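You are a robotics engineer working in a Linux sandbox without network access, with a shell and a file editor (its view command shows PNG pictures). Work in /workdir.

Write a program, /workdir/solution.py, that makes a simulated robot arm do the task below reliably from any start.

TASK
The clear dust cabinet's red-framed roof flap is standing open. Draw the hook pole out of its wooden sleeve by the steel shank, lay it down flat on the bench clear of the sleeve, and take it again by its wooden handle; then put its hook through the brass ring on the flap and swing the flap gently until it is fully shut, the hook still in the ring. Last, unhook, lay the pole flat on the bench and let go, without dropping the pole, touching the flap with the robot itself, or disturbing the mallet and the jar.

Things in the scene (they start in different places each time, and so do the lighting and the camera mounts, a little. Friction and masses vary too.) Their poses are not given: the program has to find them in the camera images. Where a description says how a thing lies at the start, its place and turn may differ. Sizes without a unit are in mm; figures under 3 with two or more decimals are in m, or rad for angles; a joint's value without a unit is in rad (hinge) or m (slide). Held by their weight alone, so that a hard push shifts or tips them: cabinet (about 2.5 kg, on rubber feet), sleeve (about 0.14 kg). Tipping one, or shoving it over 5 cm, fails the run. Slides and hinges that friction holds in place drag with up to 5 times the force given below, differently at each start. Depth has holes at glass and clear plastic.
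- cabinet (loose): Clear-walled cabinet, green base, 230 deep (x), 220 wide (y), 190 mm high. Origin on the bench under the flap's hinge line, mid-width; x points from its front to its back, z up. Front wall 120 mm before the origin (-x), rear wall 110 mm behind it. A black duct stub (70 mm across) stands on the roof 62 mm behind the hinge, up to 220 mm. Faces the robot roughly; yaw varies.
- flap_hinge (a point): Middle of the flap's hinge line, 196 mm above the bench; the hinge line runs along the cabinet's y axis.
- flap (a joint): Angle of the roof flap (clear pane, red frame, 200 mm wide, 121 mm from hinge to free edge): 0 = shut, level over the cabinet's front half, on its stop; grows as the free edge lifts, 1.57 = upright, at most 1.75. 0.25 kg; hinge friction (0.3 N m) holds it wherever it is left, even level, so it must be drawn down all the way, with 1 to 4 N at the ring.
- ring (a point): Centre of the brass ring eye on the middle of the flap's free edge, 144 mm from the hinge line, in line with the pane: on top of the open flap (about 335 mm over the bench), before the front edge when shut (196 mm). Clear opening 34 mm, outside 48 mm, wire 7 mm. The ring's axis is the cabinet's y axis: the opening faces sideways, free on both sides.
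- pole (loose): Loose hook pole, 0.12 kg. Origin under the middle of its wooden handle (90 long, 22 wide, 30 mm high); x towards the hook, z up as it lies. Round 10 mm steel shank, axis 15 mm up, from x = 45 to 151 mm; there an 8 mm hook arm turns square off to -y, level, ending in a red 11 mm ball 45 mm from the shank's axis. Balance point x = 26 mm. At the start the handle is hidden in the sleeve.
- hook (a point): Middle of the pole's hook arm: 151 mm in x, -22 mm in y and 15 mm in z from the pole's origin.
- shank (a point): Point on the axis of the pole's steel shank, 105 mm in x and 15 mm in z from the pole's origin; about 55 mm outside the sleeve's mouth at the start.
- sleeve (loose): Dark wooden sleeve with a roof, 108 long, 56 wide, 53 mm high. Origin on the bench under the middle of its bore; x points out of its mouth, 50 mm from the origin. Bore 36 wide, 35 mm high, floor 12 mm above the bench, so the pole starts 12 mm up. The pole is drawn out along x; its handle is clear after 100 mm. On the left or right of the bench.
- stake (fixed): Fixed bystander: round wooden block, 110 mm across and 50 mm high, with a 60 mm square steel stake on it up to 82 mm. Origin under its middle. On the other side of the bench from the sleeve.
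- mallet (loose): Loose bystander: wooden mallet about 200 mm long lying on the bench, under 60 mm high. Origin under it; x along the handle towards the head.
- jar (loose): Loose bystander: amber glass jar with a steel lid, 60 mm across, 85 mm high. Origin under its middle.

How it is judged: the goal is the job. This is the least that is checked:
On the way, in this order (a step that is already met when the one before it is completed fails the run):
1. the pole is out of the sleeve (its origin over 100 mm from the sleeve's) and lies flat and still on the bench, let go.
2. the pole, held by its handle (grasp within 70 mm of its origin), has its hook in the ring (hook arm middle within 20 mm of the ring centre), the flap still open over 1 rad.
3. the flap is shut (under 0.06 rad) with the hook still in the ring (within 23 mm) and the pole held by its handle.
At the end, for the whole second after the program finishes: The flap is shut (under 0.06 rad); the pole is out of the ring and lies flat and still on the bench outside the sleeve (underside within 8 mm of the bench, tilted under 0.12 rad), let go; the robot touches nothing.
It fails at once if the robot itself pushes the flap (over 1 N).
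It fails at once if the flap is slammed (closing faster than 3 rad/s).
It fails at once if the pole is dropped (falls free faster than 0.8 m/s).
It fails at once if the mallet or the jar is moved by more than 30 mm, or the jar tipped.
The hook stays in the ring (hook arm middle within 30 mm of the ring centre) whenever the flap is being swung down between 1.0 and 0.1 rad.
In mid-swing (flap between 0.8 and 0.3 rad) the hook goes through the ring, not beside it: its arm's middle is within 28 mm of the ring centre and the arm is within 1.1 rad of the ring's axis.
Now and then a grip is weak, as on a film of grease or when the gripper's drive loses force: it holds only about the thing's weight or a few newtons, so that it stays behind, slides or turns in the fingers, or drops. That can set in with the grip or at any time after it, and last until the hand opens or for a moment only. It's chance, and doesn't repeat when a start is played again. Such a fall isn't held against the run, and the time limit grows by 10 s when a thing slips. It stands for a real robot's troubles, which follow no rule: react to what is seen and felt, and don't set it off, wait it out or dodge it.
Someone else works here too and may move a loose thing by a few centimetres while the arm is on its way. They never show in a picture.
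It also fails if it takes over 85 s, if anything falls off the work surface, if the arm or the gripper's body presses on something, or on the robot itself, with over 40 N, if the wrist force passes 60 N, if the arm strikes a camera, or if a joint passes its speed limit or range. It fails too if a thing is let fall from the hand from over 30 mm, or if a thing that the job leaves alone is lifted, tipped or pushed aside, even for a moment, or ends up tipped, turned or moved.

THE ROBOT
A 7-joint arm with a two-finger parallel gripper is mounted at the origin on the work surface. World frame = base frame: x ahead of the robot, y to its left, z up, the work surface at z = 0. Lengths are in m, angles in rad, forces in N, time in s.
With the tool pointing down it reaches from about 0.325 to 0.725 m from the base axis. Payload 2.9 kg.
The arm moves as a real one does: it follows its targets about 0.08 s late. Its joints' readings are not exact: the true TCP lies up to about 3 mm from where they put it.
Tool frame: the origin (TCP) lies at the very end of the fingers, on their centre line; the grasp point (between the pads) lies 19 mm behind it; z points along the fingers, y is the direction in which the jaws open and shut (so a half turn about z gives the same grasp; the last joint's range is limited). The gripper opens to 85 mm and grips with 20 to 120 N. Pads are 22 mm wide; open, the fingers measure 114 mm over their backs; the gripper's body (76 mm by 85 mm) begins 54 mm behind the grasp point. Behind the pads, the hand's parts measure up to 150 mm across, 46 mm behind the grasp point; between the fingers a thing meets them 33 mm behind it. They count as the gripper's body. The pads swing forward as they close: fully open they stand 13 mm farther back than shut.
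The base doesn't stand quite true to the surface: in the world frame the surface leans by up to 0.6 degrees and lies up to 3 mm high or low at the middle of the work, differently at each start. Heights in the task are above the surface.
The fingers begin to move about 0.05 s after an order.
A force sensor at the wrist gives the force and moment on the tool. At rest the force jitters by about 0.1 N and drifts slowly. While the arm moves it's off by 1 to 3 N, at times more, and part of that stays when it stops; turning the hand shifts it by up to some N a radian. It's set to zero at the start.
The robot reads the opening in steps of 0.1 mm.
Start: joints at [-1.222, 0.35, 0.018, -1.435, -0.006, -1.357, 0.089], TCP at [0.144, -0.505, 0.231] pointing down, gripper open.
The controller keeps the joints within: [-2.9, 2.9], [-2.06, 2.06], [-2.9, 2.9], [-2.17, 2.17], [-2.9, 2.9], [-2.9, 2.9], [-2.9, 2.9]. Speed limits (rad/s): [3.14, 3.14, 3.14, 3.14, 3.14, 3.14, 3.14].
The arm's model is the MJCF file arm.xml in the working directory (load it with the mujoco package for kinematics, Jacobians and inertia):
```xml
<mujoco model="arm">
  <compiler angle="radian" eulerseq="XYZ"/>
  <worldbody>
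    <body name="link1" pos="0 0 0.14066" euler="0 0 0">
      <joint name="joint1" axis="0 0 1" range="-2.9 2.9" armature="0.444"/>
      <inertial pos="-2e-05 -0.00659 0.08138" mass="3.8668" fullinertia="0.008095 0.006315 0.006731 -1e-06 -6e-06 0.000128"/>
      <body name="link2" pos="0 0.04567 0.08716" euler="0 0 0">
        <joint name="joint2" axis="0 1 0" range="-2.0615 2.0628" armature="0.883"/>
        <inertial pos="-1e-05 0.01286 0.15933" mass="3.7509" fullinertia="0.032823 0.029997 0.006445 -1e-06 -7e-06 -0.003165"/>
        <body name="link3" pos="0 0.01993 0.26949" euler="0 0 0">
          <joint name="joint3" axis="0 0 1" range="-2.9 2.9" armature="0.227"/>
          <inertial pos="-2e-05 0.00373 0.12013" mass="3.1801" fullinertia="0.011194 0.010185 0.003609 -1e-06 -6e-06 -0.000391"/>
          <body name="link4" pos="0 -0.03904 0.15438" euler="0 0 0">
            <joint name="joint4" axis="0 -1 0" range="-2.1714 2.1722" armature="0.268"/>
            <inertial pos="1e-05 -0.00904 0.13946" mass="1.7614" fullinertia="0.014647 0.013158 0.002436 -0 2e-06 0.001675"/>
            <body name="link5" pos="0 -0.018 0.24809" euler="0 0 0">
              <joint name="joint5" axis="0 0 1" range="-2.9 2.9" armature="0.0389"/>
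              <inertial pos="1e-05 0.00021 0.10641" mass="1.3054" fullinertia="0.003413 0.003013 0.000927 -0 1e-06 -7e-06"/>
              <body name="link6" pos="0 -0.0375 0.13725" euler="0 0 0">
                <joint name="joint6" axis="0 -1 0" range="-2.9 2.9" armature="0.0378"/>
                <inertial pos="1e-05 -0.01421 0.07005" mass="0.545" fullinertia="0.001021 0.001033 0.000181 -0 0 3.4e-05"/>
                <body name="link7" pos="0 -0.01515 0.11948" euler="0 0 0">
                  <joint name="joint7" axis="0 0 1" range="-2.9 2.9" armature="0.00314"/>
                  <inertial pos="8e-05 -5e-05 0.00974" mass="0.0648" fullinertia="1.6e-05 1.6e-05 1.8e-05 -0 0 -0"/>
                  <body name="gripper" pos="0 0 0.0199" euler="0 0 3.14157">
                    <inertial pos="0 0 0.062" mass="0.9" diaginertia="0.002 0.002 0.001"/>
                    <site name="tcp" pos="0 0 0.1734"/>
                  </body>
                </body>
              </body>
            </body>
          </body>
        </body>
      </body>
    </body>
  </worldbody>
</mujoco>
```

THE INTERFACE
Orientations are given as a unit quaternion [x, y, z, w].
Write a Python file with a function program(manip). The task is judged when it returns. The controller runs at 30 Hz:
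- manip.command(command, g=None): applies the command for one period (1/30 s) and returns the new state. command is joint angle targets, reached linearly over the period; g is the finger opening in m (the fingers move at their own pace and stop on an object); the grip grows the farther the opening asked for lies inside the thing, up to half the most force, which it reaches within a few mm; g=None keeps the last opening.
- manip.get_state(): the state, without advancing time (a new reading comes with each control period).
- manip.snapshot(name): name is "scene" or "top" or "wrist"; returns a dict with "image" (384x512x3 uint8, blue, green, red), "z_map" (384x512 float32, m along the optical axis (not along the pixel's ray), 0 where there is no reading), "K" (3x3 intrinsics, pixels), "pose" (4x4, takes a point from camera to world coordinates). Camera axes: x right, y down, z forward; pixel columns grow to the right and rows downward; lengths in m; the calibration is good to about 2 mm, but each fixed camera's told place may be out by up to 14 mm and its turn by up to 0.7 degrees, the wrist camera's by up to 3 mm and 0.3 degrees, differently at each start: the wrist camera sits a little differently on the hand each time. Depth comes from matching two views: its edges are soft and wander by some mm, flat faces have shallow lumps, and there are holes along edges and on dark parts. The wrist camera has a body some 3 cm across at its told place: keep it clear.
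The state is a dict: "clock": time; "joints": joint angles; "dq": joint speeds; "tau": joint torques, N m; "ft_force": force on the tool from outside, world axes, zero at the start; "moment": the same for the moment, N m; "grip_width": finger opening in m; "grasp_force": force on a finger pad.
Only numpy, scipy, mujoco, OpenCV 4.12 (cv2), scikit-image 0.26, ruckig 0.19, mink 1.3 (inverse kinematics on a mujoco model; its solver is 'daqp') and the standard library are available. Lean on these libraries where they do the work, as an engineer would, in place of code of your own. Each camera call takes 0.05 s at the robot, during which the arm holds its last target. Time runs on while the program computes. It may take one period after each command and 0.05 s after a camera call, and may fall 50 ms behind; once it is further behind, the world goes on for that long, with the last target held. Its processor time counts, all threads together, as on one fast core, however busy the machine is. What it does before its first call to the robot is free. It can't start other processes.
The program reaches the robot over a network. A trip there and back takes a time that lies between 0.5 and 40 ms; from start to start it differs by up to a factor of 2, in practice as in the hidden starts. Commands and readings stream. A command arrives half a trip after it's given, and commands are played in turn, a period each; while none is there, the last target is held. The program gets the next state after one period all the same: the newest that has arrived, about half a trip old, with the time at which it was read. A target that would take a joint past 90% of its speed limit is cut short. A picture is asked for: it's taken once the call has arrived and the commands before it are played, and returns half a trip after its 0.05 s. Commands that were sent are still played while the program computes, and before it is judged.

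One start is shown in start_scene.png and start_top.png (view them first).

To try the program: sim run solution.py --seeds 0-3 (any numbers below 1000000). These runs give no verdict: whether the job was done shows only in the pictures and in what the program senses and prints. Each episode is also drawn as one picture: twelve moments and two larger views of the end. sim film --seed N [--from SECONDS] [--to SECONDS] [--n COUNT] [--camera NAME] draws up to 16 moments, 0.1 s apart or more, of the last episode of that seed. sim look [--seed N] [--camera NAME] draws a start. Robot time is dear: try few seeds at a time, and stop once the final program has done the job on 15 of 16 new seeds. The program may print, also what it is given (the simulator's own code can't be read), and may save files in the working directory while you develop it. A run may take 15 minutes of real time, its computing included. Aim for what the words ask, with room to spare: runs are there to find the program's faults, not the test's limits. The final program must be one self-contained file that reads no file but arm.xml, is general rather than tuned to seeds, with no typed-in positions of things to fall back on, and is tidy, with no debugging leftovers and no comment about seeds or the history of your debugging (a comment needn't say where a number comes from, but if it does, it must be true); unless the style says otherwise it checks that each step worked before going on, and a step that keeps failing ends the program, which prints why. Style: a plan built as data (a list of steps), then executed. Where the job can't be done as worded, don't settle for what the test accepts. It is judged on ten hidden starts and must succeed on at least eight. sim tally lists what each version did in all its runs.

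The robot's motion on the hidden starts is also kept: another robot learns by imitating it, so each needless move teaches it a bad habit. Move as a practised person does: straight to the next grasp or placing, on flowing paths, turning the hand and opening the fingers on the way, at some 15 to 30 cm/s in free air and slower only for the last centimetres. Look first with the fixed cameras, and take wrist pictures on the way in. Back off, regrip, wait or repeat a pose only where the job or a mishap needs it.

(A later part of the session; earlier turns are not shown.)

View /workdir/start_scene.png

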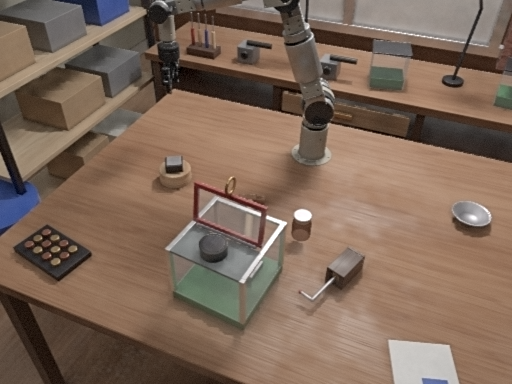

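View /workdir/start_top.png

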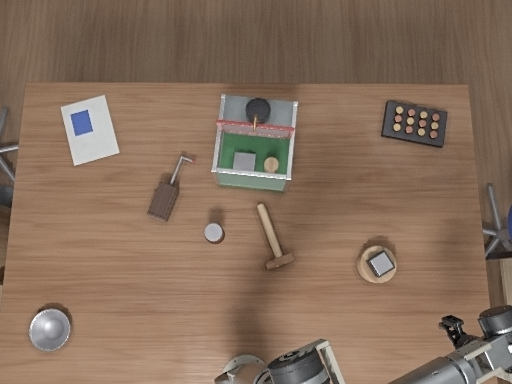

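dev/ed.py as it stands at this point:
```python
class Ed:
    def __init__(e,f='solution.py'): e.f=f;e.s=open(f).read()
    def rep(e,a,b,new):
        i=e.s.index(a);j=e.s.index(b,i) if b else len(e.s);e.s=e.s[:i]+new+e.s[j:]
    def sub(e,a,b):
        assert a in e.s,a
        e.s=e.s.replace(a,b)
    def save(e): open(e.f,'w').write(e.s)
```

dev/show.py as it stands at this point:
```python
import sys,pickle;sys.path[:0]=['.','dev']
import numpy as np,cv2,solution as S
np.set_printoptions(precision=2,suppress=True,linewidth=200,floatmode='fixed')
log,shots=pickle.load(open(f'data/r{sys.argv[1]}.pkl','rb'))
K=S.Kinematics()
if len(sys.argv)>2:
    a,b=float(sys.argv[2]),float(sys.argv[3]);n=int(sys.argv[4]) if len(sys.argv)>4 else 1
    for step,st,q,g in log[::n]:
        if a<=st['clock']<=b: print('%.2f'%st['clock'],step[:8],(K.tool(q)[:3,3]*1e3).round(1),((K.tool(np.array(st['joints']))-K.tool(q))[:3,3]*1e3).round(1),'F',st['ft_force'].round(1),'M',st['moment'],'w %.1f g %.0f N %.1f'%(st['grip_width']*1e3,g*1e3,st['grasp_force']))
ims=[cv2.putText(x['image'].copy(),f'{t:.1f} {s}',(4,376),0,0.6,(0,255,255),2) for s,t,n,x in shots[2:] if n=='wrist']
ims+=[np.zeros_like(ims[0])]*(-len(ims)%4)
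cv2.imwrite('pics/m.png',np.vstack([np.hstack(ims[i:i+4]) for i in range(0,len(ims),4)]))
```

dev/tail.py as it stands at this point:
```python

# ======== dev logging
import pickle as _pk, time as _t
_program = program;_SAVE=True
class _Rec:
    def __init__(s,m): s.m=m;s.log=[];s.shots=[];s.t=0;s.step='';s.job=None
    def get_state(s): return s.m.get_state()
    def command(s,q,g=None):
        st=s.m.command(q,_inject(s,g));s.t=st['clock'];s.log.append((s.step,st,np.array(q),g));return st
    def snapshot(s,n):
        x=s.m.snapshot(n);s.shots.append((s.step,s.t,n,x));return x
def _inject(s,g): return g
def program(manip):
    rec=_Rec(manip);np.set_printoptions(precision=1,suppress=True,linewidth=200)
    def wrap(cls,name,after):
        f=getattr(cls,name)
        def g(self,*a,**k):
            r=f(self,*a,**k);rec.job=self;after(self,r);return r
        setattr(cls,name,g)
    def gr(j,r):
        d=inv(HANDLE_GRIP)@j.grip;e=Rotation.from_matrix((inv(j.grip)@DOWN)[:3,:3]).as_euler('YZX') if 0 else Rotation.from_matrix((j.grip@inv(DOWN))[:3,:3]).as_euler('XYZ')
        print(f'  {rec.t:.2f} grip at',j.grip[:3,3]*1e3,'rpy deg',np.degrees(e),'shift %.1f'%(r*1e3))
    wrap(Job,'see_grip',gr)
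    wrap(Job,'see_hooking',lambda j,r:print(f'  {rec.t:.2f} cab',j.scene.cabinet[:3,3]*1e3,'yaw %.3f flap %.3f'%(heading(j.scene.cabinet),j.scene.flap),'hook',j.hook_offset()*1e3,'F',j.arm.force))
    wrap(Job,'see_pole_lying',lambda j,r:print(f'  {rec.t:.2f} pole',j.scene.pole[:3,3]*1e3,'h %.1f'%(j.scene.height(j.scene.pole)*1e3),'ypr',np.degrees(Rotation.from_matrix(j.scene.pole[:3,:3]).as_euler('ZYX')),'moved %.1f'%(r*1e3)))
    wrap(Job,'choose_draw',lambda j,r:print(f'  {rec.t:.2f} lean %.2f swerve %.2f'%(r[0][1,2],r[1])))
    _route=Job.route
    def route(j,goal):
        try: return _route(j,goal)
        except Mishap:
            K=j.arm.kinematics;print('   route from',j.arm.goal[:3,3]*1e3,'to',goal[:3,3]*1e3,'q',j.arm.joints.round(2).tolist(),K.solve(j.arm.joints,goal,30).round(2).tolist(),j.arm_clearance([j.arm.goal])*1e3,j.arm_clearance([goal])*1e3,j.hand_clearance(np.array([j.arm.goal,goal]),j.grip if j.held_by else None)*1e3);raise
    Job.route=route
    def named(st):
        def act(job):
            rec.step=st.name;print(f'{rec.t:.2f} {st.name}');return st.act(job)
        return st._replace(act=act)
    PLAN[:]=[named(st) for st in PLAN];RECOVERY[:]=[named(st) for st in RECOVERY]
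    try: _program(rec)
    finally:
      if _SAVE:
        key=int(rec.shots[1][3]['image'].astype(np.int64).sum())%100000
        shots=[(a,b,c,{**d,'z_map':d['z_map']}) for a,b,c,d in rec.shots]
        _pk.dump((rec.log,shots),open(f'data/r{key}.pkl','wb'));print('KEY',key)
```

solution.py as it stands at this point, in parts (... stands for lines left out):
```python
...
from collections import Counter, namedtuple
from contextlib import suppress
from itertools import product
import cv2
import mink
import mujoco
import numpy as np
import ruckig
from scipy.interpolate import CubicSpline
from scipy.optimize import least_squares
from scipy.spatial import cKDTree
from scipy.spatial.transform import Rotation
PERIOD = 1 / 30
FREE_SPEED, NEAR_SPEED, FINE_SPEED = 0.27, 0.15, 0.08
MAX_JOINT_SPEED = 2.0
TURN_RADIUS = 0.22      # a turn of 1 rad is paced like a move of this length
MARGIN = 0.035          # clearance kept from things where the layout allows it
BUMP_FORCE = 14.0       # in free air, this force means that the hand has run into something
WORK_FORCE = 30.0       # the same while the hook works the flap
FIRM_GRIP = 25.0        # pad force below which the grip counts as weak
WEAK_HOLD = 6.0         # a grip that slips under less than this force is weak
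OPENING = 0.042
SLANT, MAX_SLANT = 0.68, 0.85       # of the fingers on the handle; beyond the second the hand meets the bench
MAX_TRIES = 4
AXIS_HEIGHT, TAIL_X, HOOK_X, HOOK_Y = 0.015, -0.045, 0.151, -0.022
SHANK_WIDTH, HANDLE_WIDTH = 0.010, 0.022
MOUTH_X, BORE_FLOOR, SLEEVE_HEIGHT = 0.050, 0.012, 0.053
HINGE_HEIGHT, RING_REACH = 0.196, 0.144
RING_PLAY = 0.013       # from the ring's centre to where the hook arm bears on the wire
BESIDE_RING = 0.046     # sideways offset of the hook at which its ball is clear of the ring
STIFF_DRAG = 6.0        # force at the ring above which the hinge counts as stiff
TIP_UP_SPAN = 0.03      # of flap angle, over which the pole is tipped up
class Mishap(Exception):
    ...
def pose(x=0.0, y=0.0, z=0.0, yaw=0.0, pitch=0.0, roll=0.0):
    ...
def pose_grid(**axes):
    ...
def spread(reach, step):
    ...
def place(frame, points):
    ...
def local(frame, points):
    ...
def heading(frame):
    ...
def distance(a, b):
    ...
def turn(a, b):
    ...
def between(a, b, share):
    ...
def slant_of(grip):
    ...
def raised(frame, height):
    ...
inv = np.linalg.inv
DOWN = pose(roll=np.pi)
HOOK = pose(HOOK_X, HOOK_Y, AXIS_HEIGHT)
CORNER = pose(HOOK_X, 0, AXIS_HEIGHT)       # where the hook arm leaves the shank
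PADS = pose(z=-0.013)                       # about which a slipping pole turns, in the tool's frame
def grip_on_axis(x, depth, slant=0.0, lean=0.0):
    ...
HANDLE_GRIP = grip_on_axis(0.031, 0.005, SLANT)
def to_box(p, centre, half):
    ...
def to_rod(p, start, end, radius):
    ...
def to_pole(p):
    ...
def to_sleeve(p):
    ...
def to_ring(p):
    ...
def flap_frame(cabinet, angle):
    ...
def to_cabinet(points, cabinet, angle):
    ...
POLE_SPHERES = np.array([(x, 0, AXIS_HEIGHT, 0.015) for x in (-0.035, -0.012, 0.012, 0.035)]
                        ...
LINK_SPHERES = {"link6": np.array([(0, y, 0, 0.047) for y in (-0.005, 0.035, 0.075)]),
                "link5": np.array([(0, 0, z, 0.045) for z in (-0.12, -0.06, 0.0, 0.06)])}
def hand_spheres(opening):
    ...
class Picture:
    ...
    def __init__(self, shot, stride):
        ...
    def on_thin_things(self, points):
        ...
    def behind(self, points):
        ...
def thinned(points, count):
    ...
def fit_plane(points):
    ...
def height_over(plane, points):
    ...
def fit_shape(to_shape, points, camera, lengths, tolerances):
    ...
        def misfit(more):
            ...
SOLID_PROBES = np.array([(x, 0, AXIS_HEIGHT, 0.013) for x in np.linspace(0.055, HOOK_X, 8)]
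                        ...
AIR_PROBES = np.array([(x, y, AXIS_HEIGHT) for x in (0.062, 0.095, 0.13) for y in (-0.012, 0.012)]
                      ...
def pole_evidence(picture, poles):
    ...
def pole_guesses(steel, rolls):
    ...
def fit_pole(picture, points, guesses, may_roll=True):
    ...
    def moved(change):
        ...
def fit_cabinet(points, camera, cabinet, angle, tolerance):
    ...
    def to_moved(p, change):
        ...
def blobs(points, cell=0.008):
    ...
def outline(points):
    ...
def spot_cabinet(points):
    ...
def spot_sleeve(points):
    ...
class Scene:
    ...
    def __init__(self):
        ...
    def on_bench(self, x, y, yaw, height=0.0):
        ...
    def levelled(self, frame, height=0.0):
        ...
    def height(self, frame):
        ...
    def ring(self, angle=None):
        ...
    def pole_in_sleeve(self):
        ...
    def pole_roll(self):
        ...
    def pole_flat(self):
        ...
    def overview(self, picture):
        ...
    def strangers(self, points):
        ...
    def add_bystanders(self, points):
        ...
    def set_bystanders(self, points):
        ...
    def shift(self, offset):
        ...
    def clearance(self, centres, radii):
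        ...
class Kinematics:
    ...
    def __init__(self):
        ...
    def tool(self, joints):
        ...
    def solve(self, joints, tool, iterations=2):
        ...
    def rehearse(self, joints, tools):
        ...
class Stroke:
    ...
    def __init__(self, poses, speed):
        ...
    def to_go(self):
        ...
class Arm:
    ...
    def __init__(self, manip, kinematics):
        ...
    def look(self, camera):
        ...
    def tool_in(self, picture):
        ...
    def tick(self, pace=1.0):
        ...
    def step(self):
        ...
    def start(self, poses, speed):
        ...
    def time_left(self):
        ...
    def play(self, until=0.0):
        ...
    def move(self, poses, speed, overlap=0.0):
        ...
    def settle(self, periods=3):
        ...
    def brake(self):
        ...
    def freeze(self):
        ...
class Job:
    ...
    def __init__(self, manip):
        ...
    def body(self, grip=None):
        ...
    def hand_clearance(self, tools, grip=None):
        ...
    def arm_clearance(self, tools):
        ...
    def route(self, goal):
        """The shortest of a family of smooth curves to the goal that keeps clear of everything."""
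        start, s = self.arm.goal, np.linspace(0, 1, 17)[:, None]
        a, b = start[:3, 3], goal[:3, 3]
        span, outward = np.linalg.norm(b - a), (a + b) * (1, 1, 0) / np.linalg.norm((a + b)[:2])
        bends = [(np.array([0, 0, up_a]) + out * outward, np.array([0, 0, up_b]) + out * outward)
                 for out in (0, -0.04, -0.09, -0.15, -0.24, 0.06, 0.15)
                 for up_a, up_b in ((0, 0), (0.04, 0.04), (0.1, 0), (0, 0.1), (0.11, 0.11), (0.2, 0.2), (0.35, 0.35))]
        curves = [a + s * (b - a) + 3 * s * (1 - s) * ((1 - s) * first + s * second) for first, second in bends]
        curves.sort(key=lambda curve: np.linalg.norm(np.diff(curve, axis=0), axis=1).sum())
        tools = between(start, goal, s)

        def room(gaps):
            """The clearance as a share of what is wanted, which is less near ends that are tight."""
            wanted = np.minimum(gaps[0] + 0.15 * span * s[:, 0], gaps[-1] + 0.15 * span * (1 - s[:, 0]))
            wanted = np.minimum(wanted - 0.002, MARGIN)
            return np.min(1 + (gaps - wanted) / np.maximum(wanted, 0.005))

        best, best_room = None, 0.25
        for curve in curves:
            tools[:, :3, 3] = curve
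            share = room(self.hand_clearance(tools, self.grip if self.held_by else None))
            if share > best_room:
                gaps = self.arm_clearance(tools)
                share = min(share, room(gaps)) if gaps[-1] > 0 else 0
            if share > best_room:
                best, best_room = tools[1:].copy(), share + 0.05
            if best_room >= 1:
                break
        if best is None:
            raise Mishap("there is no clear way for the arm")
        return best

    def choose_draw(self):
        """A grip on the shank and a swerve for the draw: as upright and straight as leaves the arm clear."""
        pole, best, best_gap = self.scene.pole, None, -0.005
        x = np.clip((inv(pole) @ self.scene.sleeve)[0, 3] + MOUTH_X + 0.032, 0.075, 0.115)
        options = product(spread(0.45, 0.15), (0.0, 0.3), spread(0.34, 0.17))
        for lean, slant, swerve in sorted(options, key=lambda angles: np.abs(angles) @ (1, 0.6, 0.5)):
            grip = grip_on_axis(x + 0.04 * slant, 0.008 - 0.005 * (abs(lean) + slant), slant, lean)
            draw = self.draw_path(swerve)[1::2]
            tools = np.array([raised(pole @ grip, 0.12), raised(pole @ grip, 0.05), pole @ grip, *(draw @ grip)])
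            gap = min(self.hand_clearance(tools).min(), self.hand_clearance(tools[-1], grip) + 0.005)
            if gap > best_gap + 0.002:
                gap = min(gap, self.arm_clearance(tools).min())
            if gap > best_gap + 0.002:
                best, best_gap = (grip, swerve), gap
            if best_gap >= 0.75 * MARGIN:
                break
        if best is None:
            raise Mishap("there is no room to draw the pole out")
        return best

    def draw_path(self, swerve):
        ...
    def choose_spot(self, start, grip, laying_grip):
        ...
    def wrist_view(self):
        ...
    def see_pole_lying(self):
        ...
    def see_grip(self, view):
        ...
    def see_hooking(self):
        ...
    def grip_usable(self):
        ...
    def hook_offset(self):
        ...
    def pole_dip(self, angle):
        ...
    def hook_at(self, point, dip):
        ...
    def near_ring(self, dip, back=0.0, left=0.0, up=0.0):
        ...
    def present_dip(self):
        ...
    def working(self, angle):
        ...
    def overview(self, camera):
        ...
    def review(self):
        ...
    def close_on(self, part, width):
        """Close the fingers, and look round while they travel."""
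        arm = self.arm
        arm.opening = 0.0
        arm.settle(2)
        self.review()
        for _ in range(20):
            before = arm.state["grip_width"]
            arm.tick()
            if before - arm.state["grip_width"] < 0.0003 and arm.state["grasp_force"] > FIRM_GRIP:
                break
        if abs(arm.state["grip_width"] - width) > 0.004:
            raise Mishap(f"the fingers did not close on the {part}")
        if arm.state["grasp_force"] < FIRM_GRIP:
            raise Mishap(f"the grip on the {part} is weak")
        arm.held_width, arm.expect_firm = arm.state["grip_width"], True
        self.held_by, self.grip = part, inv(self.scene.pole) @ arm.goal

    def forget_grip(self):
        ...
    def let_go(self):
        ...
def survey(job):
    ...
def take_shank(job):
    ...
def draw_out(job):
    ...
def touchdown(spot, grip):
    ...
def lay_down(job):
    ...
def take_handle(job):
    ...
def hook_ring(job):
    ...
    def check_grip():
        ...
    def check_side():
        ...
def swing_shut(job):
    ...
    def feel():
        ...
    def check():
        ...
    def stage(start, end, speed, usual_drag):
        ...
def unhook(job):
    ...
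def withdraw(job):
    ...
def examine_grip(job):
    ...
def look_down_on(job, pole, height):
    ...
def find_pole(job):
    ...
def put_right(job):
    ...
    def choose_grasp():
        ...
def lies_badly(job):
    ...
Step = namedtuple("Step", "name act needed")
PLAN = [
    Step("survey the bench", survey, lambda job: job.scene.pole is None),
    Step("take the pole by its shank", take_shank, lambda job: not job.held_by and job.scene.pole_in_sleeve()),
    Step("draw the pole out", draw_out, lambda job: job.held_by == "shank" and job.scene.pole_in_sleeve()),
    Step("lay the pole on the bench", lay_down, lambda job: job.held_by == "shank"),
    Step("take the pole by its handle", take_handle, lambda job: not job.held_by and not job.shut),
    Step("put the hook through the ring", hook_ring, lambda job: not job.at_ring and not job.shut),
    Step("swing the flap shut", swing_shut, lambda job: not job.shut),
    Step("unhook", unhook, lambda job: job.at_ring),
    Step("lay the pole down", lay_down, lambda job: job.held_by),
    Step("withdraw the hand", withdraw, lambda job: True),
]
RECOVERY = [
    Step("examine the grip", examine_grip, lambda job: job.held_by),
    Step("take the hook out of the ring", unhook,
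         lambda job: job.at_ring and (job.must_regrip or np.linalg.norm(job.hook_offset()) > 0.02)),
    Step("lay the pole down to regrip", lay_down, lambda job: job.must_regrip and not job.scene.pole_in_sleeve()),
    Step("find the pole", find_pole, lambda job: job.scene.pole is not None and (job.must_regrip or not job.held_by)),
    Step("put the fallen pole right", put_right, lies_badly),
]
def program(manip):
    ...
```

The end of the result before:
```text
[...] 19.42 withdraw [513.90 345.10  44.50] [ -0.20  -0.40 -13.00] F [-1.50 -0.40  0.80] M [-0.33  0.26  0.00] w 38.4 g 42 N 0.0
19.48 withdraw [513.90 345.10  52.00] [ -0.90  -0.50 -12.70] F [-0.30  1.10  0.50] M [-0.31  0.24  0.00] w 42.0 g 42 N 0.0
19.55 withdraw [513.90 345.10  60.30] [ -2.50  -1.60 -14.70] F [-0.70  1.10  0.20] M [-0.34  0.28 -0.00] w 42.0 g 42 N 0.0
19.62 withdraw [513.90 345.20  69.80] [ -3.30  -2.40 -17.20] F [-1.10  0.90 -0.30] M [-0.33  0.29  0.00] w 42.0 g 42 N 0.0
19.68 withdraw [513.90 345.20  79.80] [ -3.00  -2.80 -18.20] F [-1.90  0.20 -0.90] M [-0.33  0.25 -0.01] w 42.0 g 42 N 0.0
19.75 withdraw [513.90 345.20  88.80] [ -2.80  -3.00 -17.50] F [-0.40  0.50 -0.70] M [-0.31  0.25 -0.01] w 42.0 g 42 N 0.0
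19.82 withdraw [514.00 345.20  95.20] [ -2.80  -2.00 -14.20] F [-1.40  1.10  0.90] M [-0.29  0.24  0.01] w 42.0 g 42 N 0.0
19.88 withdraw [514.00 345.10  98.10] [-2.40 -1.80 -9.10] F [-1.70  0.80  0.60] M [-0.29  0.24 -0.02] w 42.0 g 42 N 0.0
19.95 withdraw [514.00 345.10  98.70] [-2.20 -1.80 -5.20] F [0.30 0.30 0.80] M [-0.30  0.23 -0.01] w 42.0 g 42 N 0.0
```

```bash
cd /workdir && cat dev/replay.py | head -50; python - <<'E'
import pickle,glob,numpy as np
for f in sorted(glob.glob('data/r*.pkl')):
    log,_=pickle.load(open(f,'rb'))
    if not log or len(log[0])!=4: continue
    a=[st['grip_width'] for s,st,q,g in log if s.startswith('draw')];b=[st['grip_width'] for s,st,q,g in log if s.startswith('put the hook')]
    if a and b: print(f,min(a),max(a),min(b),max(b))
E
```

```text
import sys,pickle,re,time;sys.path[:0]=['.','dev']
import numpy as np,solution as S
np.set_printoptions(precision=1,suppress=True,linewidth=200)
class M:
    def __init__(s,st,x): s.st=st;s.x=x
    def get_state(s): return s.st
    def snapshot(s,n): return s.x
    def command(s,q,g): return s.st
r=np.random.default_rng(0);bad=tot=0;T=[]
for blk in open('/tmp/a.txt').read().split('seed ')[1:]:
    k=re.search(r'KEY (\d+)',blk)
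    if not k: continue
    log,shots=pickle.load(open(f'data/r{k.group(1)}.pkl','rb'));m=M(log[0][1],shots[0][3]);job=S.Job(m);sc=job.scene
    cabs=re.findall(r'cab \[(.*?)\] yaw (\S+) flap (\S+)',blk);pics=[x for s,t,n,x in shots if n=='wrist' and s.startswith(('put','swing','exam'))]
    c=S.pose(*np.array(cabs[2][0].split(),float)/1e3,yaw=float(cabs[2][1]));out=[]
    for i,(x,cb) in enumerate(zip(pics,cabs)):
        m.x=x;res=[]
        for n in range(10):
            big=i<2;u=r.uniform(-1,1,5)*((.045,.045,.008,.18,.15) if big else (.003,.003,.003,.01,.1))
            sc.cabinet=c@S.pose(*u[:4]);sc.flap=max(float(cb[2])+u[4],0);job.grip=S.HANDLE_GRIP;t=time.time()
            try: job.see_hooking();res.append(np.r_[sc.ring()[:3,3],sc.flap*.144])
            except S.Mishap as e: res.append(np.full(4,np.nan))
            T.append(time.time()-t)
        res=np.array(res);e=np.linalg.norm(res-np.nanmedian(res,0),axis=1);b=(~(e<.003)).sum();bad+=b;tot+=10;out.append(f'{np.nanmedian(res[:,3])/.144:.3f}:{b}/{np.isnan(e).sum()}')
    print(blk[:3],*out)
print(bad,tot,np.percentile(T,[50,95])*1e3)
data/r10517.pkl 0.009568800556851227 0.009568814979622687 0.021731575548321055 0.021733700472799634
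data/r10908.pkl 0.007168 0.007168 0.020832 0.020832
data/r180.pkl 0.00728 0.00728 0.020944 0.020944
data/r20576.pkl 0.009568800572656515 0.009568832420482997 0.021728817393476624 0.021729461557380238
data/r21602.pkl 0.009568800542249706 0.009568802105320188 0.02173072859790119 0.021733639212638163
data/r25136.pkl 0.009568826898946071 0.009568860795133085 0.02172707827646687 0.0222012655658718
data/r27257.pkl 0.007168 0.007168 0.02072 0.02072
data/r29068.pkl 0.00728 0.00728 0.020944 0.020944
data/r37303.pkl 0.009568800567371976 0.009568802750521884 0.021724966043499532 0.021733454004211863
data/r38853.pkl 0.00728 0.00728 0.02072 0.02072
data/r39063.pkl 0.007056 0.007056 0.020832 0.020832
data/r39706.pkl 0.00956880056580444 0.009568809652100567 0.021732904478507863 0.021733671995991417
data/r42194.pkl 0.009568800570404053 0.009568875367830344 0.021724576328876827 0.02253419249835686
data/r43039.pkl 0.009568800562953533 0.0095688228313162 0.021731574588056926 0.02173376127046621
data/r43824.pkl 0.007056 0.007056 0.020832 0.020832
data/r47828.pkl 0.009568800543882549 0.009568807897132678 0.021731922598656077 0.02173378809782778
data/r49620.pkl 0.00728 0.00728 0.020944 0.020944
data/r51538.pkl 0.009568800569065516 0.009568813471483657 0.02173245954530662 0.021733694381223752
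data/r52748.pkl 0.007056 0.007056 0.020832 0.020832
data/r54733.pkl 0.009568800545024028 0.009568825334825778 0.021728244224455823 0.02172901917656348
data/r54738.pkl 0.009568580092431491 0.009583805639110524 0.021730803725848284 0.02173389987764491
data/r58492.pkl 0.00728 0.00728 0.020832 0.020832
data/r58916.pkl 0.009568800543629317 0.009568819995370278 0.021728362633749387 0.021733692998469292
data/r60809.pkl 0.007392 0.007392 0.020944 0.020944
data/r61883.pkl 0.00728 0.00728 0.020944 0.020944
data/r74209.pkl 0.00728 0.00728 0.020944 0.020944
data/r80970.pkl 0.009568800571518793 0.009568858936342729 0.021726853314008934 0.02173367939752706
data/r87726.pkl 0.00924649194530899 0.009568802740825447 0.021731338565698505 0.021733708411690606
data/r91823.pkl 0.00728 0.00728 0.020832 0.020832
data/r92961.pkl 0.009568800721485093 0.009568834641784967 0.021699456619164836 0.02174141770391874
```

```bash
cd /workdir && cat > dev/replay2.py <<'E'
import sys,pickle;sys.path[:0]=['.','dev']
import numpy as np,solution as S
from solution import *
np.set_printoptions(precision=0,suppress=True,linewidth=220)
log,shots=pickle.load(open(f'data/r{sys.argv[1]}.pkl','rb'))
class M:
    i=0;k=0
    def get_state(s): return {**log[0][1],'joints':np.array([-1.222,0.35,0.018,-1.435,-0.006,-1.357,0.089])}
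    def command(s,q,g): s.i+=1;return log[min(s.i-1,len(log)-1)][1]
    def snapshot(s,n):
        s.k+=1;st,t,nn,x=shots[s.k-1];assert nn==n
        s.i=sum(l[1]['clock']<=t for l in log);return x
R=Job.route
def route(j,goal):
    r=R(j,goal);L=distance(r[1:],r[:-1]).sum()+distance(r[0],j.arm.goal);d=distance(goal,j.arm.goal)
    print('route %.2f/%.2f'%(L,d))
    if L>1.5*d+0.05:
        for t in (np.array([j.arm.goal,*r]),between(j.arm.goal,goal,np.linspace(0,1,17)[:,None])):
            print('  hand',j.hand_clearance(t,j.grip if j.held_by else None)*1e3,'\n  arm',j.arm_clearance(t)*1e3)
        pickle.dump((j.scene,j.arm.goal,j.arm.joints,j.grip,goal,j.arm.camera),open('/tmp/rt.pkl','wb'))
    return r
Job.route=route
program(M())
E
python dev/replay2.py 39063
```

```text
route 1.08/0.95
route 0.64/0.24
  hand [ 26.  34.  33.  31.  46.  52.  61.  74.  90. 109. 130. 145. 151. 158. 123.  86.  84.] 
  arm [36. 56. 69. 73. 75. 75. 74. 73. 72. 72. 73. 74. 74. 73. 70. 63. 50.]
  hand [26. 17.  8. -0.  3.  9. 15. 21. 28. 34. 41. 47. 54. 61. 68. 76. 84.] 
  arm [36. 37. 40. 42. 44. 45. 47. 48. 48. 48. 49. 48. 48. 47. 46. 44. 42.]
route 0.05/0.05
route 0.40/0.40
route 0.32/0.32
The flap is shut and the pole lies on the bench.
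```

```bash
cd /workdir && cat > /tmp/e.py <<'E'
import sys;sys.path.insert(0,'dev')
from ed import Ed
e=Ed()
e.rep("        span, outward = np.linalg.norm(b - a)","        curves.sort(",'''        span, outward, up = np.linalg.norm(b - a), (a + b) * (1, 1, 0) / np.linalg.norm((a + b)[:2]), np.eye(3)[2]
        arcs = ((0, 0), (0.04, 0.04), (0.1, 0), (0, 0.1), (0.11, 0.11), (0.2, 0.2), (0.35, 0.35))
        bends = [(first * up + out * outward, second * up + out * outward)
                 for out in (0, -0.04, -0.09, -0.15, -0.24, 0.06, 0.15) for first, second in arcs]
        bends += [(first * up + (a - b) / 3, second * up) for first in (0.1, 0.17) for second in (0, 0.08)]  # lift off
        curves = [a + s * (b - a) + 3 * s * (1 - s) * ((1 - s) * first + s * second) for first, second in bends]
''')
e.sub('''        if abs(arm.state["grip_width"] - width) > 0.004:''','''        if not -0.006 < arm.state["grip_width"] - width < 0.004:''')
e.save()
E
python /tmp/e.py; python dev/replay2.py 39063 2>&1 | head -8; sed -n 1,60p dev/mock.py
```

```text
route 1.08/0.95
route 0.31/0.24
route 0.05/0.05
route 0.40/0.40
route 0.32/0.32
The flap is shut and the pole lies on the bench.
"""Rough stand-in for the real cell, for testing recovery logic offline."""
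import sys,re,io,contextlib,time,os
os.environ['OMP_NUM_THREADS']='1';os.environ['OPENBLAS_NUM_THREADS']='1'
import numpy as np,mujoco,cv2
cv2.setNumThreads(1)
from scipy.spatial.transform import Rotation as Ro
def P(p=(0,0,0),yaw=0,pitch=0,roll=0):
    T=np.eye(4);T[:3,:3]=Ro.from_euler('ZYX',[yaw,pitch,roll]).as_matrix();T[:3,3]=p;return T
def box(p,h,e=''): return f'<geom type="box" pos="{p[0]} {p[1]} {p[2]}" size="{h[0]} {h[1]} {h[2]}" {e}/>'
def cap(a,b,r,e=''): return f'<geom type="capsule" fromto="{a[0]} {a[1]} {a[2]} {b[0]} {b[1]} {b[2]}" size="{r}" {e}/>'
def cyl(p,r,h,e=''): return f'<geom type="cylinder" pos="{p[0]} {p[1]} {p[2]}" size="{r} {h}" {e}/>'
def layout(r):
    while 1:
        cab=(r.uniform(.6,.73),r.uniform(-.09,.09),r.uniform(-.52,.52));side=r.choice([-1,1])
        sl=(r.uniform(.34,.52),side*r.uniform(.2,.42),r.uniform(-.42,.42));st=(r.uniform(.35,.5),-side*r.uniform(.22,.42))
        jar=(r.uniform(.39,.5),r.uniform(.07,.18));mal=(r.uniform(.36,.46),r.uniform(-.16,-.02),np.pi+r.uniform(-.5,.5))
        C=np.linalg.inv(P((*cab[:2],0),cab[2]))
        def dc(p): q=np.abs((C@[p[0],p[1],0,1])[:2]-[-.005,0])-[.115,.11];return np.linalg.norm(np.maximum(q,0))
        S=P((*sl[:2],0),sl[2]);pts=[(S@[x,y,0,1])[:2] for x,y in [(x,0) for x in np.arange(-.05,.27,.02)]+[(.26,-.025),(.15,-.025),(.2,-.025)]]
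        M=P((*mal[:2],0),mal[2]);mp=[(M@[x,y,0,1])[:2] for x,y in [(x,0) for x in np.arange(-.1,.1,.02)]+[(.085,.04),(.085,-.04)]]
        d=lambda A,B:min(np.linalg.norm(np.array(a)-b) for a in A for b in B)
        if min(map(dc,pts))>.03 and dc(jar)>.05 and dc(st)>.08 and min(map(dc,mp))>.035 and d(pts,[jar])>.078 and d(pts,mp)>.07 and d(mp,[jar])>.07 and d([st],mp+[jar])>.11: return cab,sl,st,jar,mal
class Fail(Exception): pass
class Mock:
    def __init__(s,seed,slip=None,shove=None,drag=None):
        r=s.r=np.random.default_rng(seed);cab,sl,st,jar,mal=layout(r);s.drag=r.uniform(1,5);s.mu=np.random.default_rng(seed+5).uniform(.58,.9);s.drag=drag or s.drag
        x=open('arm.xml').read();R='contype="2" conaffinity="1" mass="0"'
        x=re.sub(r'(<body name="\w+")',r'\1 gravcomp="1"',x)
        def add(j,g):
            nonlocal x
            x=re.sub(f'(<joint name="joint{j}"[^>]*>)',lambda m:m.group(1)+g,x)
        add(2,cap((0,0,0),(0,.02,.27),.06,R));add(3,cap((0,0,0),(0,0,.15),.055,R));add(4,cap((0,-.018,0),(0,-.018,.24),.045,R));add(5,cap((0,0,0),(0,0,.13),.035,R))
        add(6,f'<geom type="cylinder" fromto="0 -.04 0 0 .103 0" size=".038" {R}/>'+cap((0,-.015,0),(0,-.015,.12),.027,R))
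        g=cyl((0,0,.03),.04,.03,R)+box((-.008,0,.078),(.022,.04,.022),R)+box((.085,-.0223,.012),(.012,.012,.012),R+' name="cam"')
        for k,sg in enumerate((1,-1)):
            g+=cap((0,sg*.055,.08),(0,sg*.035,.12),.009,R)
            g+=f'<body name="f{k}" pos="0 0 .1534" gravcomp="1"><joint name="f{k}" type="slide" axis="0 {sg} 0" range="0 .0425" damping="30" armature="1"/>'+box((0,sg*.0037,0),(.011,.0037,.0187),f'name="pad{k}" contype="2" conaffinity="1" mass=".03" priority="1" friction="{s.mu} .005" solref=".004 1" solimp=".95 .99 .001"')+box((0,sg*.009,-.03),(.013,.006,.011),R)+'</body>'
        x=x.replace('<site name="tcp" pos="0 0 0.1734"/>','<site name="tcp" pos="0 0 0.1734"/>'+g)
        def body(n,p,yaw,g,free=True): return f'<body name="{n}" pos="{p[0]} {p[1]} {p[2]}" euler="0 0 {yaw}">{"<freejoint/>" if free else ""}{g}</body>'
        Z='mass="0"';G='mass="0" group="1"'
        ring=''.join(cap((-.144+.0205*np.cos(a),0,.0205*np.sin(a)),(-.144+.0205*np.cos(a+np.pi/8),0,.0205*np.sin(a+np.pi/8)),.0035,Z+' friction=".35"') for a in np.arange(16)*np.pi/8)
        flap=f'<body name="flap" pos="0 0 .196"><joint name="flap" axis="0 1 0" range="0 1.75" frictionloss="{.3*s.drag}" armature=".002" solreffriction=".004 1" solimpfriction=".99 .999 .001" solreflimit=".005 1"/>'+box((-.0605,0,0),(.06,.099,.002),'mass=".25" group="1"')+box((-.115,0,0),(.006,.1,.005),Z)+box((-.006,0,0),(.006,.1,.005),Z)+box((-.06,.094,0),(.06,.006,.005),Z)+box((-.06,-.094,0),(.06,.006,.005),Z)+ring+'</body>'
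        cg='<inertial pos="0 0 .06" mass="2.5" diaginertia=".02 .02 .02"/>'+box((-.005,0,.015),(.115,.11,.015),'friction="1"')+box((.056,0,.187),(.054,.11,.003))+cyl((.062,0,.205),.035,.015)+box((-.114,0,.184),(.006,.11,.006))+box((-.116,0,.1),(.002,.108,.08),G)+box((.106,0,.1),(.002,.108,.08),G)
        for sg in (1,-1): cg+=box((-.005,sg*.104,.184),(.115,.006,.006))+box((-.005,sg*.106,.1),(.112,.002,.08),G)
        W='<geom name="bench" type="box" pos=".35 0 -.02" size=".58 .8 .02" friction=".5"/><geom type="plane" pos="0 0 -.75" size="5 5 1"/>'+cyl((0,0,.07),.05,.07,'contype="0" conaffinity="0"')
        W+=body('cab',(*cab[:2],0),cab[2],cg+flap)
        W+=body('sleeve',(*sl[:2],0),sl[2],box((-.004,0,.006),(.054,.028,.006),'mass=".05"')+box((-.004,0,.05),(.054,.028,.003),'mass=".03"')+box((-.004,.023,.03),(.054,.005,.017),'mass=".025"')+box((-.004,-.023,.03),(.054,.005,.017),'mass=".025"')+box((-.054,0,.03),(.004,.018,.017),'mass=".01"'))
        W+=body('pole',(*sl[:2],.012),sl[2],box((0,0,.015),(.045,.011,.015),'mass=".092"')+cap((.045,0,.015),(.151,0,.015),.005,'mass=".02"')+cap((.151,0,.015),(.151,-.045,.015),.004,'mass=".008" friction=".35"')+f'<geom type="sphere" pos=".151 -.045 .015" size=".0055" {Z}/>')
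        W+=body('stake',(*st,0),0,cyl((0,0,.025),.055,.025)+box((0,0,.066),(.03,.03,.016)),False)
        W+=body('jar',(*jar,0),0,cyl((0,0,.038),.03,.038,'mass=".2" group="1"')+cyl((0,0,.08),.03,.005,'mass=".02"'))
        W+=body('mallet',(*mal[:2],0),mal[2],box((-.015,0,.012),(.085,.011,.012),'mass=".08"')+box((.085,0,.016),(.015,.045,.016),'mass=".12"'))
        x=x.replace('</worldbody>',W+'</worldbody><actuator>'+''.join(f'<position joint="joint{i+1}" kp="{k}" kv="{k*.05}"/>' for i,k in enumerate((1500,2500,1200,1500,400,500,100)))+'<position joint="f0" kp="20000" forcerange="-60 60"/><position joint="f1" kp="20000" forcerange="-60 60"/></actuator><equality><joint joint1="f0" joint2="f1" solref=".004 1"/></equality>')
        x=x.replace('<worldbody>','<option timestep=".00166667" integrator="implicitfast" cone="elliptic" impratio="10" noslip_iterations="3"/><default><geom friction=".45" solref=".006 1"/></default><worldbody>')
        m=s.m=mujoco.MjModel.from_xml_string(x);d=s.d=mujoco.MjData(m)
        names={0:'plane',2:'sphere',3:'capsule',5:'cylinder',6:'box'}
        s.rm=mujoco.MjModel.from_xml_string('<mujoco><worldbody>'+''.join(f'<body mocap="true"><geom type="{names[m.geom_type[i]]}" size="{" ".join(map(str,m.geom_size[i]))}"/></body>' for i in range(m.ngeom))+'</worldbody></mujoco>');s.rd=mujoco.MjData(s.rm)
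        s.q=np.array([-1.222,.35,.018,-1.435,-.006,-1.357,.089]);d.qpos[:7]=s.q;d.qpos[7:9]=.0425;d.joint('flap').qpos=r.uniform(1.3,1.68);s.g=s.gc=.085;s.qf=s.q.copy()
        s.cams={'top':(P((.29,0,1.34))@P(yaw=-np.pi/2+r.uniform(-.1,.1))@P(roll=np.pi+.21),421.),'scene':(np.array([[-0.345,0.624,-0.7011,1.4541],[0.9386,0.2248,-0.2618,0.3364],[-0.0058,-0.7484,-0.6633,1.0614],[0,0,0,1]]),470.)}
        s.cam=np.array([[0,-0.9533,-0.302,0.0768],[1,0,0,-0.0223],[0,-0.302,0.9533,-0.1429],[0,0,0,1]])
        u=lambda a:(lambda v:v/np.linalg.norm(v)*r.uniform(.4,1)*a)(r.normal(size=3))
```

```bash
cd /workdir && sed -n 60,200p dev/mock.py | tail -50
```

```text
        if s.tilt>.2: raise Fail('cab tipped')
        if .1<fl<1 and fv<-.1 and hd>.03: raise Fail('swung unhooked')
        for n,l in (('jar',.01),('mallet',.01),('sleeve',.05),('cab',.05)):
            if np.linalg.norm(d.body(n).xpos-s.home[n])>l: raise Fail(n+' moved')
        if s.peak>60: raise Fail('force')
        if t>85+10*s.slipped: raise Fail('time')
    def get_state(s):
        d=s.d;s.bias+=-.05*s.bias+s.r.normal(size=3)*.25
        return dict(clock=d.time-s.t0,joints=d.qpos[:7].copy(),ft_force=s.F+s.bias+s.r.normal(size=3)*.5*min(1,5*abs(d.qvel[:7]).max()+.2),moment=np.zeros(3),grip_width=d.qpos[7]+d.qpos[8],grasp_force=s.N)
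    def command(s,q,g=None):
        if abs(q-s.q).max()*30>2.8: s.notes.add('fast')
        if g is not None: s.g=g
        s.run(np.array(q),1/30);return s.get_state()
    def snapshot(s,n):
        T,f=(s.tcp()@s.cam,343.) if n=='wrist' else s.cams[n];told=T;T=T@s.err[n]
        v,u=np.mgrid[:384,:512];ray=np.stack([(u-256)/f,(v-192)/f,np.ones_like(u)],-1).reshape(-1,3);L=np.linalg.norm(ray,axis=1);V=np.ascontiguousarray((ray/L[:,None])@T[:3,:3].T)
        gid=np.zeros(len(V),np.int32);dist=np.zeros(len(V));s.rd.mocap_pos[:]=s.d.geom_xpos;s.rd.mocap_quat[:]=Ro.from_matrix(s.d.geom_xmat.reshape(-1,3,3)).as_quat(scalar_first=True);mujoco.mj_kinematics(s.rm,s.rd);mujoco.mj_multiRay(s.rm,s.rd,T[:3,3].copy(),V.ravel(),None,1,-1,gid,dist,None,len(V),10)
        z=(dist/L).reshape(384,512).astype(np.float32);gid=gid.reshape(384,512);hole=(gid<0)|(s.m.geom_group[gid]==1)
        sm=lambda k:(lambda a:a/a.std())(cv2.GaussianBlur(s.r.normal(size=z.shape).astype(np.float32),(0,0),k))
        z=cv2.bilateralFilter(z,5,.02,1.5)+(sm(3)*.0015+sm(.6)*.0007)*np.clip(z,.4,2)**2;z[hole]=0
        z=cv2.remap(z,(u+sm(8)*.8).astype(np.float32),(v+sm(8)*.8).astype(np.float32),cv2.INTER_NEAREST);z[s.r.random(z.shape)<.005]=0
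        s.run(s.q,.06);return dict(image=cv2.applyColorMap(np.clip(z*(500 if n=='wrist' else 150),0,255).astype(np.uint8),cv2.COLORMAP_TURBO),z_map=z,K=np.array([[f,0,256],[0,f,192],[0,0,1]]),pose=told)
def episode(a):
    seed,mode,save=a;r=np.random.default_rng(seed+777);slip=shove=None
    if mode.startswith('slip'):
        g=int(mode[4]);slip=dict(grip=g,kind=str(r.choice(['grease','drive'])),hold=round(float(r.choice([r.uniform(.9,1.6),r.uniform(1.6,4)])),1),after=round(float(r.choice([0,r.uniform(0,2 if g==1 else 11),r.uniform(0,2 if g==1 else 11)])),1),dur=float(r.choice([99,.4])))
    if mode=="grease": slip=dict(grip=2,kind="grease",hold=round(float(r.uniform(1.6,4)),1),after=round(float(r.choice([0,r.uniform(3,8)])),1),dur=99.)
    if mode=='shove':
        n,st=[('sleeve',0),('cab',1),('pole',1)][seed%3];an=r.uniform(0,6.28);l=r.uniform(.02,.04)
        shove=(n,r.uniform(.17,.35) if n!='pole' else 1,np.array([l*np.cos(an),l*np.sin(an),r.uniform(-.15,.15)]),st)
    M=Mock(seed,slip,shove,float(mode[4:]) if mode.startswith('drag') else None);ns={};exec(compile(open('solution.py').read()+open('dev/tail.py').read(),'sol','exec'),ns);ns['_SAVE']=save;o=io.StringIO();res='ok'
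    try:
        with contextlib.redirect_stdout(o): ns['program'](M)
        M.run(M.q,.5)
        if M.stage<3 or not M.flat or M.touch or M.d.joint('flap').qpos[0]>.06: res=f'FAIL end stage {M.stage} flat {M.flat} pole {M.T("pole")[:3,3].round(2)}'
    except Fail as e: res='FAIL '+str(e)
    except Exception as e:
        import traceback;res='FAIL CRASH '+traceback.format_exc()[-700:]
    mis=[l for l in o.getvalue().split('\n') if l.startswith(('Could','Giving'))]
    return f'{seed} {res} t={M.d.time:.1f} peak={M.peak:.0f} drag={M.drag:.1f} mu={M.mu:.2f} flap={M.d.joint("flap").qpos[0]:.3f} tilt={M.tilt:.3f} {sorted(M.notes)} {list(slip.values()) if slip else ""} {shove or ""}'+''.join('\n      '+l for l in mis[:5]),o.getvalue(),res=='ok'
if __name__=='__main__':
    from multiprocessing import Pool
    mode=sys.argv[1];a=[int(v) for v in sys.argv[2].split('-')]
    if len(a)==1: x=episode((a[0],mode,True));print(x[1]);print(x[0])
    else:
        n=0
        for x in Pool(4).imap(episode,[(i,mode,False) for i in range(a[0],a[1]+1)]):
            n+=x[2]
            if len(sys.argv)<4 or not x[2]: print(x[0],flush=True)
        print(n,'of',a[1]-a[0]+1)
```

```bash
cd /workdir && python - <<'E'
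s=open('dev/tail.py').read()
s=s.replace("        try: return _route(j,goal)\n","        try:\n            r=_route(j,goal);L=distance(r[1:],r[:-1]).sum()+distance(r[0],j.arm.goal);d=distance(goal,j.arm.goal)\n            if L>1.3*d+0.05: print('Detour',rec.step,'%.2f/%.2f'%(L,d))\n            return r\n")
open('dev/tail.py','w').write(s)
s=open('dev/mock.py').read()
s=s.replace("('Could','Giving')","('Could','Giving','Detour')")
open('dev/mock.py','w').write(s)
E
python dev/mock.py plain 100-179 > /tmp/p.txt; grep -B1 -E "Detour|Could|FAIL| of " /tmp/p.txt
```

```text
109 ok t=20.9 peak=13 drag=1.9 mu=0.81 flap=-0.000 tilt=0.000 []  
      Detour lay the pole down 0.63/0.35
--
127 ok t=21.4 peak=14 drag=2.1 mu=0.63 flap=-0.001 tilt=0.000 []  
      Detour put the hook through the ring 0.74/0.52
128 ok t=21.4 peak=14 drag=1.4 mu=0.89 flap=-0.000 tilt=0.000 []  
      Detour put the hook through the ring 0.73/0.50
129 ok t=23.6 peak=20 drag=4.9 mu=0.89 flap=-0.001 tilt=0.000 []  
      Detour lay the pole down 0.57/0.36
--
132 ok t=26.1 peak=18 drag=3.7 mu=0.85 flap=-0.001 tilt=0.000 []  
      Detour lay the pole on the bench 0.58/0.06
--
139 ok t=21.9 peak=11 drag=1.7 mu=0.83 flap=-0.000 tilt=0.000 []  
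      Detour put the hook through the ring 0.76/0.51
--
149 ok t=23.1 peak=23 drag=4.1 mu=0.77 flap=-0.001 tilt=0.000 []  
      Detour put the hook through the ring 0.69/0.46
--
158 ok t=24.3 peak=16 drag=4.0 mu=0.84 flap=-0.001 tilt=0.000 []  
      Detour lay the pole on the bench 0.58/0.07
159 ok t=25.7 peak=14 drag=2.8 mu=0.60 flap=-0.001 tilt=0.000 []  
      Detour lay the pole on the bench 0.58/0.08
--
173 ok t=23.1 peak=18 drag=3.6 mu=0.82 flap=-0.001 tilt=0.000 []  
      Detour put the hook through the ring 0.73/0.50
--
179 ok t=22.2 peak=22 drag=4.7 mu=0.59 flap=-0.001 tilt=0.000 []  
80 of 80
```

```bash
cd /workdir && cp dev/tail.py /tmp/tail0.py && python - <<'E'
s=open('dev/tail.py').read()
s=s.replace("            if L>1.3*d+0.05: print('Detour',rec.step,'%.2f/%.2f'%(L,d))\n","""            if L>1.3*d+0.05:
                print('Detour',rec.step,'%.2f/%.2f'%(L,d))
                if _SAVE:
                  print(j.arm.goal[:3,3]*1e3,goal[:3,3]*1e3,turn(j.arm.goal,goal))
                  for t in (np.array([j.arm.goal,*r]),between(j.arm.goal,goal,np.linspace(0,1,17)[:,None])): print('  hand',(j.hand_clearance(t,j.grip if j.held_by else None)*1e3).round(),'\\n  arm',(j.arm_clearance(t)*1e3).round())
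""")
open('dev/tail.py','w').write(s)
E
for i in 132 158 159 109 127 149; do python dev/mock.py plain $i | grep -A5 "^Detour"; done
```

```text
Detour lay the pole on the bench 0.58/0.06
[666.6 424.3  19. ] [676.6 369.7  17. ] [0.  0.  0.6]
  hand [ 28.  42.  96. 142. 173. 170. 169. 168. 166. 161. 155. 146. 131. 120. 115. 106. 108.] 
  arm [23. 45. 58. 62. 64. 64. 64. 64. 65. 66. 68. 70. 72. 73. 71. 65. 53.]
  hand [ 28.  27.  26.  26.  27.  30.  35.  42.  49.  56.  63.  71.  78.  86.  94. 101. 108.] 
  arm [23. 24. 25. 27. 29. 31. 33. 34. 36. 37. 39. 40. 42. 43. 44. 45. 47.]
Detour lay the pole on the bench 0.58/0.07
[ 666.9 -440.8   19.3] [ 681.3 -372.    16.9] [-0.   0.  -0.4]
  hand [ 29.  43.  96. 142. 180. 210. 232. 245. 251. 248. 237. 218. 193. 162. 128. 102. 101.] 
  arm [11. 35. 50. 55. 57. 57. 57. 58. 58. 60. 63. 65. 67. 68. 66. 60. 48.]
  hand [ 29.  29.  30.  30.  31.  33.  37.  42.  47.  53.  60.  66.  73.  80.  87.  94. 101.] 
  arm [11.  8. 10. 13. 16. 19. 22. 24. 26. 28. 30. 32. 34. 36. 38. 39. 41.]
Detour lay the pole on the bench 0.58/0.08
[693.5 363.9  21.1] [719.  287.7  19.3] [ 0.  0. -0.]
  hand [ 29.  41.  95. 136. 134. 137. 137. 137. 134. 128. 118. 107.  96.  85.  80.  63.  58.] 
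  arm [35. 52. 63. 66. 67. 66. 65. 65. 65. 65. 67. 69. 70. 70. 67. 61. 42.]
  hand [29. 29. 28. 28. 27. 27. 26. 26. 28. 30. 33. 37. 41. 45. 49. 54. 58.] 
  arm [35. 34. 34. 35. 35. 36. 36. 37. 38. 38. 38. 39. 39. 40. 40. 40. 40.]
Detour lay the pole down 0.63/0.35
[442.7  27.  288.4] [ 594.5 -186.1   51.8] [ 0.1 -0.7 -0.4]
  hand [ 24.  49.  88. 121. 147. 165. 174. 176. 171. 170. 154. 124.  92.  61.  48.  62.  51.] 
  arm [174. 164. 154. 146. 139. 136. 136. 140. 146. 155. 166. 179. 193. 178. 134. 100.  75.]
  hand [ 24.   2.  -2.  -1.  -8.   3.   0.  -6. -12. -18.  -8.   5.  20.  35.  49.  51.  51.] 
  arm [174. 180. 186. 191. 196. 192. 175. 158. 143. 129. 117. 106.  96.  88.  80.  72.  63.]
Detour put the hook through the ring 0.74/0.52
[ 663.6 -256.1   60.4] [517.5 138.8 368.1] [ 0.   0.  -0.2]
  hand [ 58.  72.  62.  55.  58.  77. 106. 134. 139. 141. 139. 132. 121. 105.  82.  56.  42.] 
  arm [ 95. 124. 176. 195. 188. 181. 175. 169. 164. 161. 161. 163. 168. 175. 184. 194. 179.]
  hand [ 58.  66.  46.  24.  11.   3.  -4.  -6.  -7.  -3. -10.  -0.  -7.  -5.  -3.  12.  42.] 
  arm [ 95.  96. 105. 121. 126. 119. 112. 106. 103. 102. 103. 106. 115. 129. 147. 169. 194.]
Detour put the hook through the ring 0.69/0.46
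[ 577.5 -206.9   60.3] [423.   84.  376.5] [-0.   0.1  0.2]
  hand [ 39.  34.  54.  70.  54.  76. 112. 131. 141. 148. 151. 148. 139. 123.  98.  68.  42.] 
  arm [  2.  13.  41.  79. 120. 155. 194. 192. 185. 180. 179. 180. 184. 191. 196. 151. 100.]
  hand [39. 23. 13.  6.  2. -5. -9.  1.  6.  9. 12. 15. 16.  7.  9. 18. 42.] 
  arm [  2.  -1.   0.  -1.  -1.  -1.  -1.  -1.  -0.   4.  10.  20.  32.  46.  63.  82. 103.]
```

```bash
cd /workdir && cat > /tmp/e.py <<'E'
import sys;sys.path.insert(0,'dev')
from ed import Ed
e=Ed()
e.sub('''"""The shortest of a family of smooth curves to the goal that keeps clear of everything."""''','''"""Of a family of smooth curves to the goal, the one that best trades length against clearance."""''')
e.rep("        curves = [a + s * (b - a)","        tools = between(start, goal, s)",'''        curves = np.array([a + s * (b - a) + 3 * s * (1 - s) * ((1 - s) * first + s * second)
                           for first, second in bends])
        lengths = np.linalg.norm(np.diff(curves, axis=1), axis=2).sum(axis=1)
''')
e.rep("        best, best_room = None, 0.25","        if best is None:\n            raise Mishap(\"there is no clear way",'''        best, best_score = None, -np.inf
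        for index in np.argsort(lengths):
            to_beat = max(best_score + lengths[index] + 0.03, 0.25)
            if to_beat >= 1:
                break
            tools[:, :3, 3] = curves[index]
            share = room(self.hand_clearance(tools, self.grip if self.held_by else None))
            if share > to_beat:
                gaps = self.arm_clearance(tools)
                share = min(share, room(gaps), 1) if gaps[-1] > 0 else 0
            if share > to_beat:
                best, best_score = tools[1:].copy(), share - lengths[index]
''')
e.save()
E
python /tmp/e.py; python dev/mock.py plain 100-219 > /tmp/p.txt; grep -B1 -E "Detour|Could|FAIL| of " /tmp/p.txt; grep -v "\[\]" /tmp/p.txt | grep ok
```

```text
139 ok t=21.9 peak=11 drag=1.7 mu=0.83 flap=-0.000 tilt=0.000 []  
      Detour put the hook through the ring 0.76/0.51
--
183 ok t=24.7 peak=21 drag=4.6 mu=0.61 flap=-0.001 tilt=0.000 []  
      Detour lay the pole down 0.59/0.37
184 ok t=20.8 peak=13 drag=1.9 mu=0.74 flap=-0.000 tilt=0.000 []  
      Detour lay the pole down 0.40/0.26
--
206 ok t=20.9 peak=15 drag=2.8 mu=0.72 flap=-0.001 tilt=0.000 []  
      Detour lay the pole down 0.57/0.36
--
219 ok t=19.8 peak=10 drag=1.2 mu=0.75 flap=-0.000 tilt=0.000 []  
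120 of 120
      Detour put the hook through the ring 0.76/0.51
```

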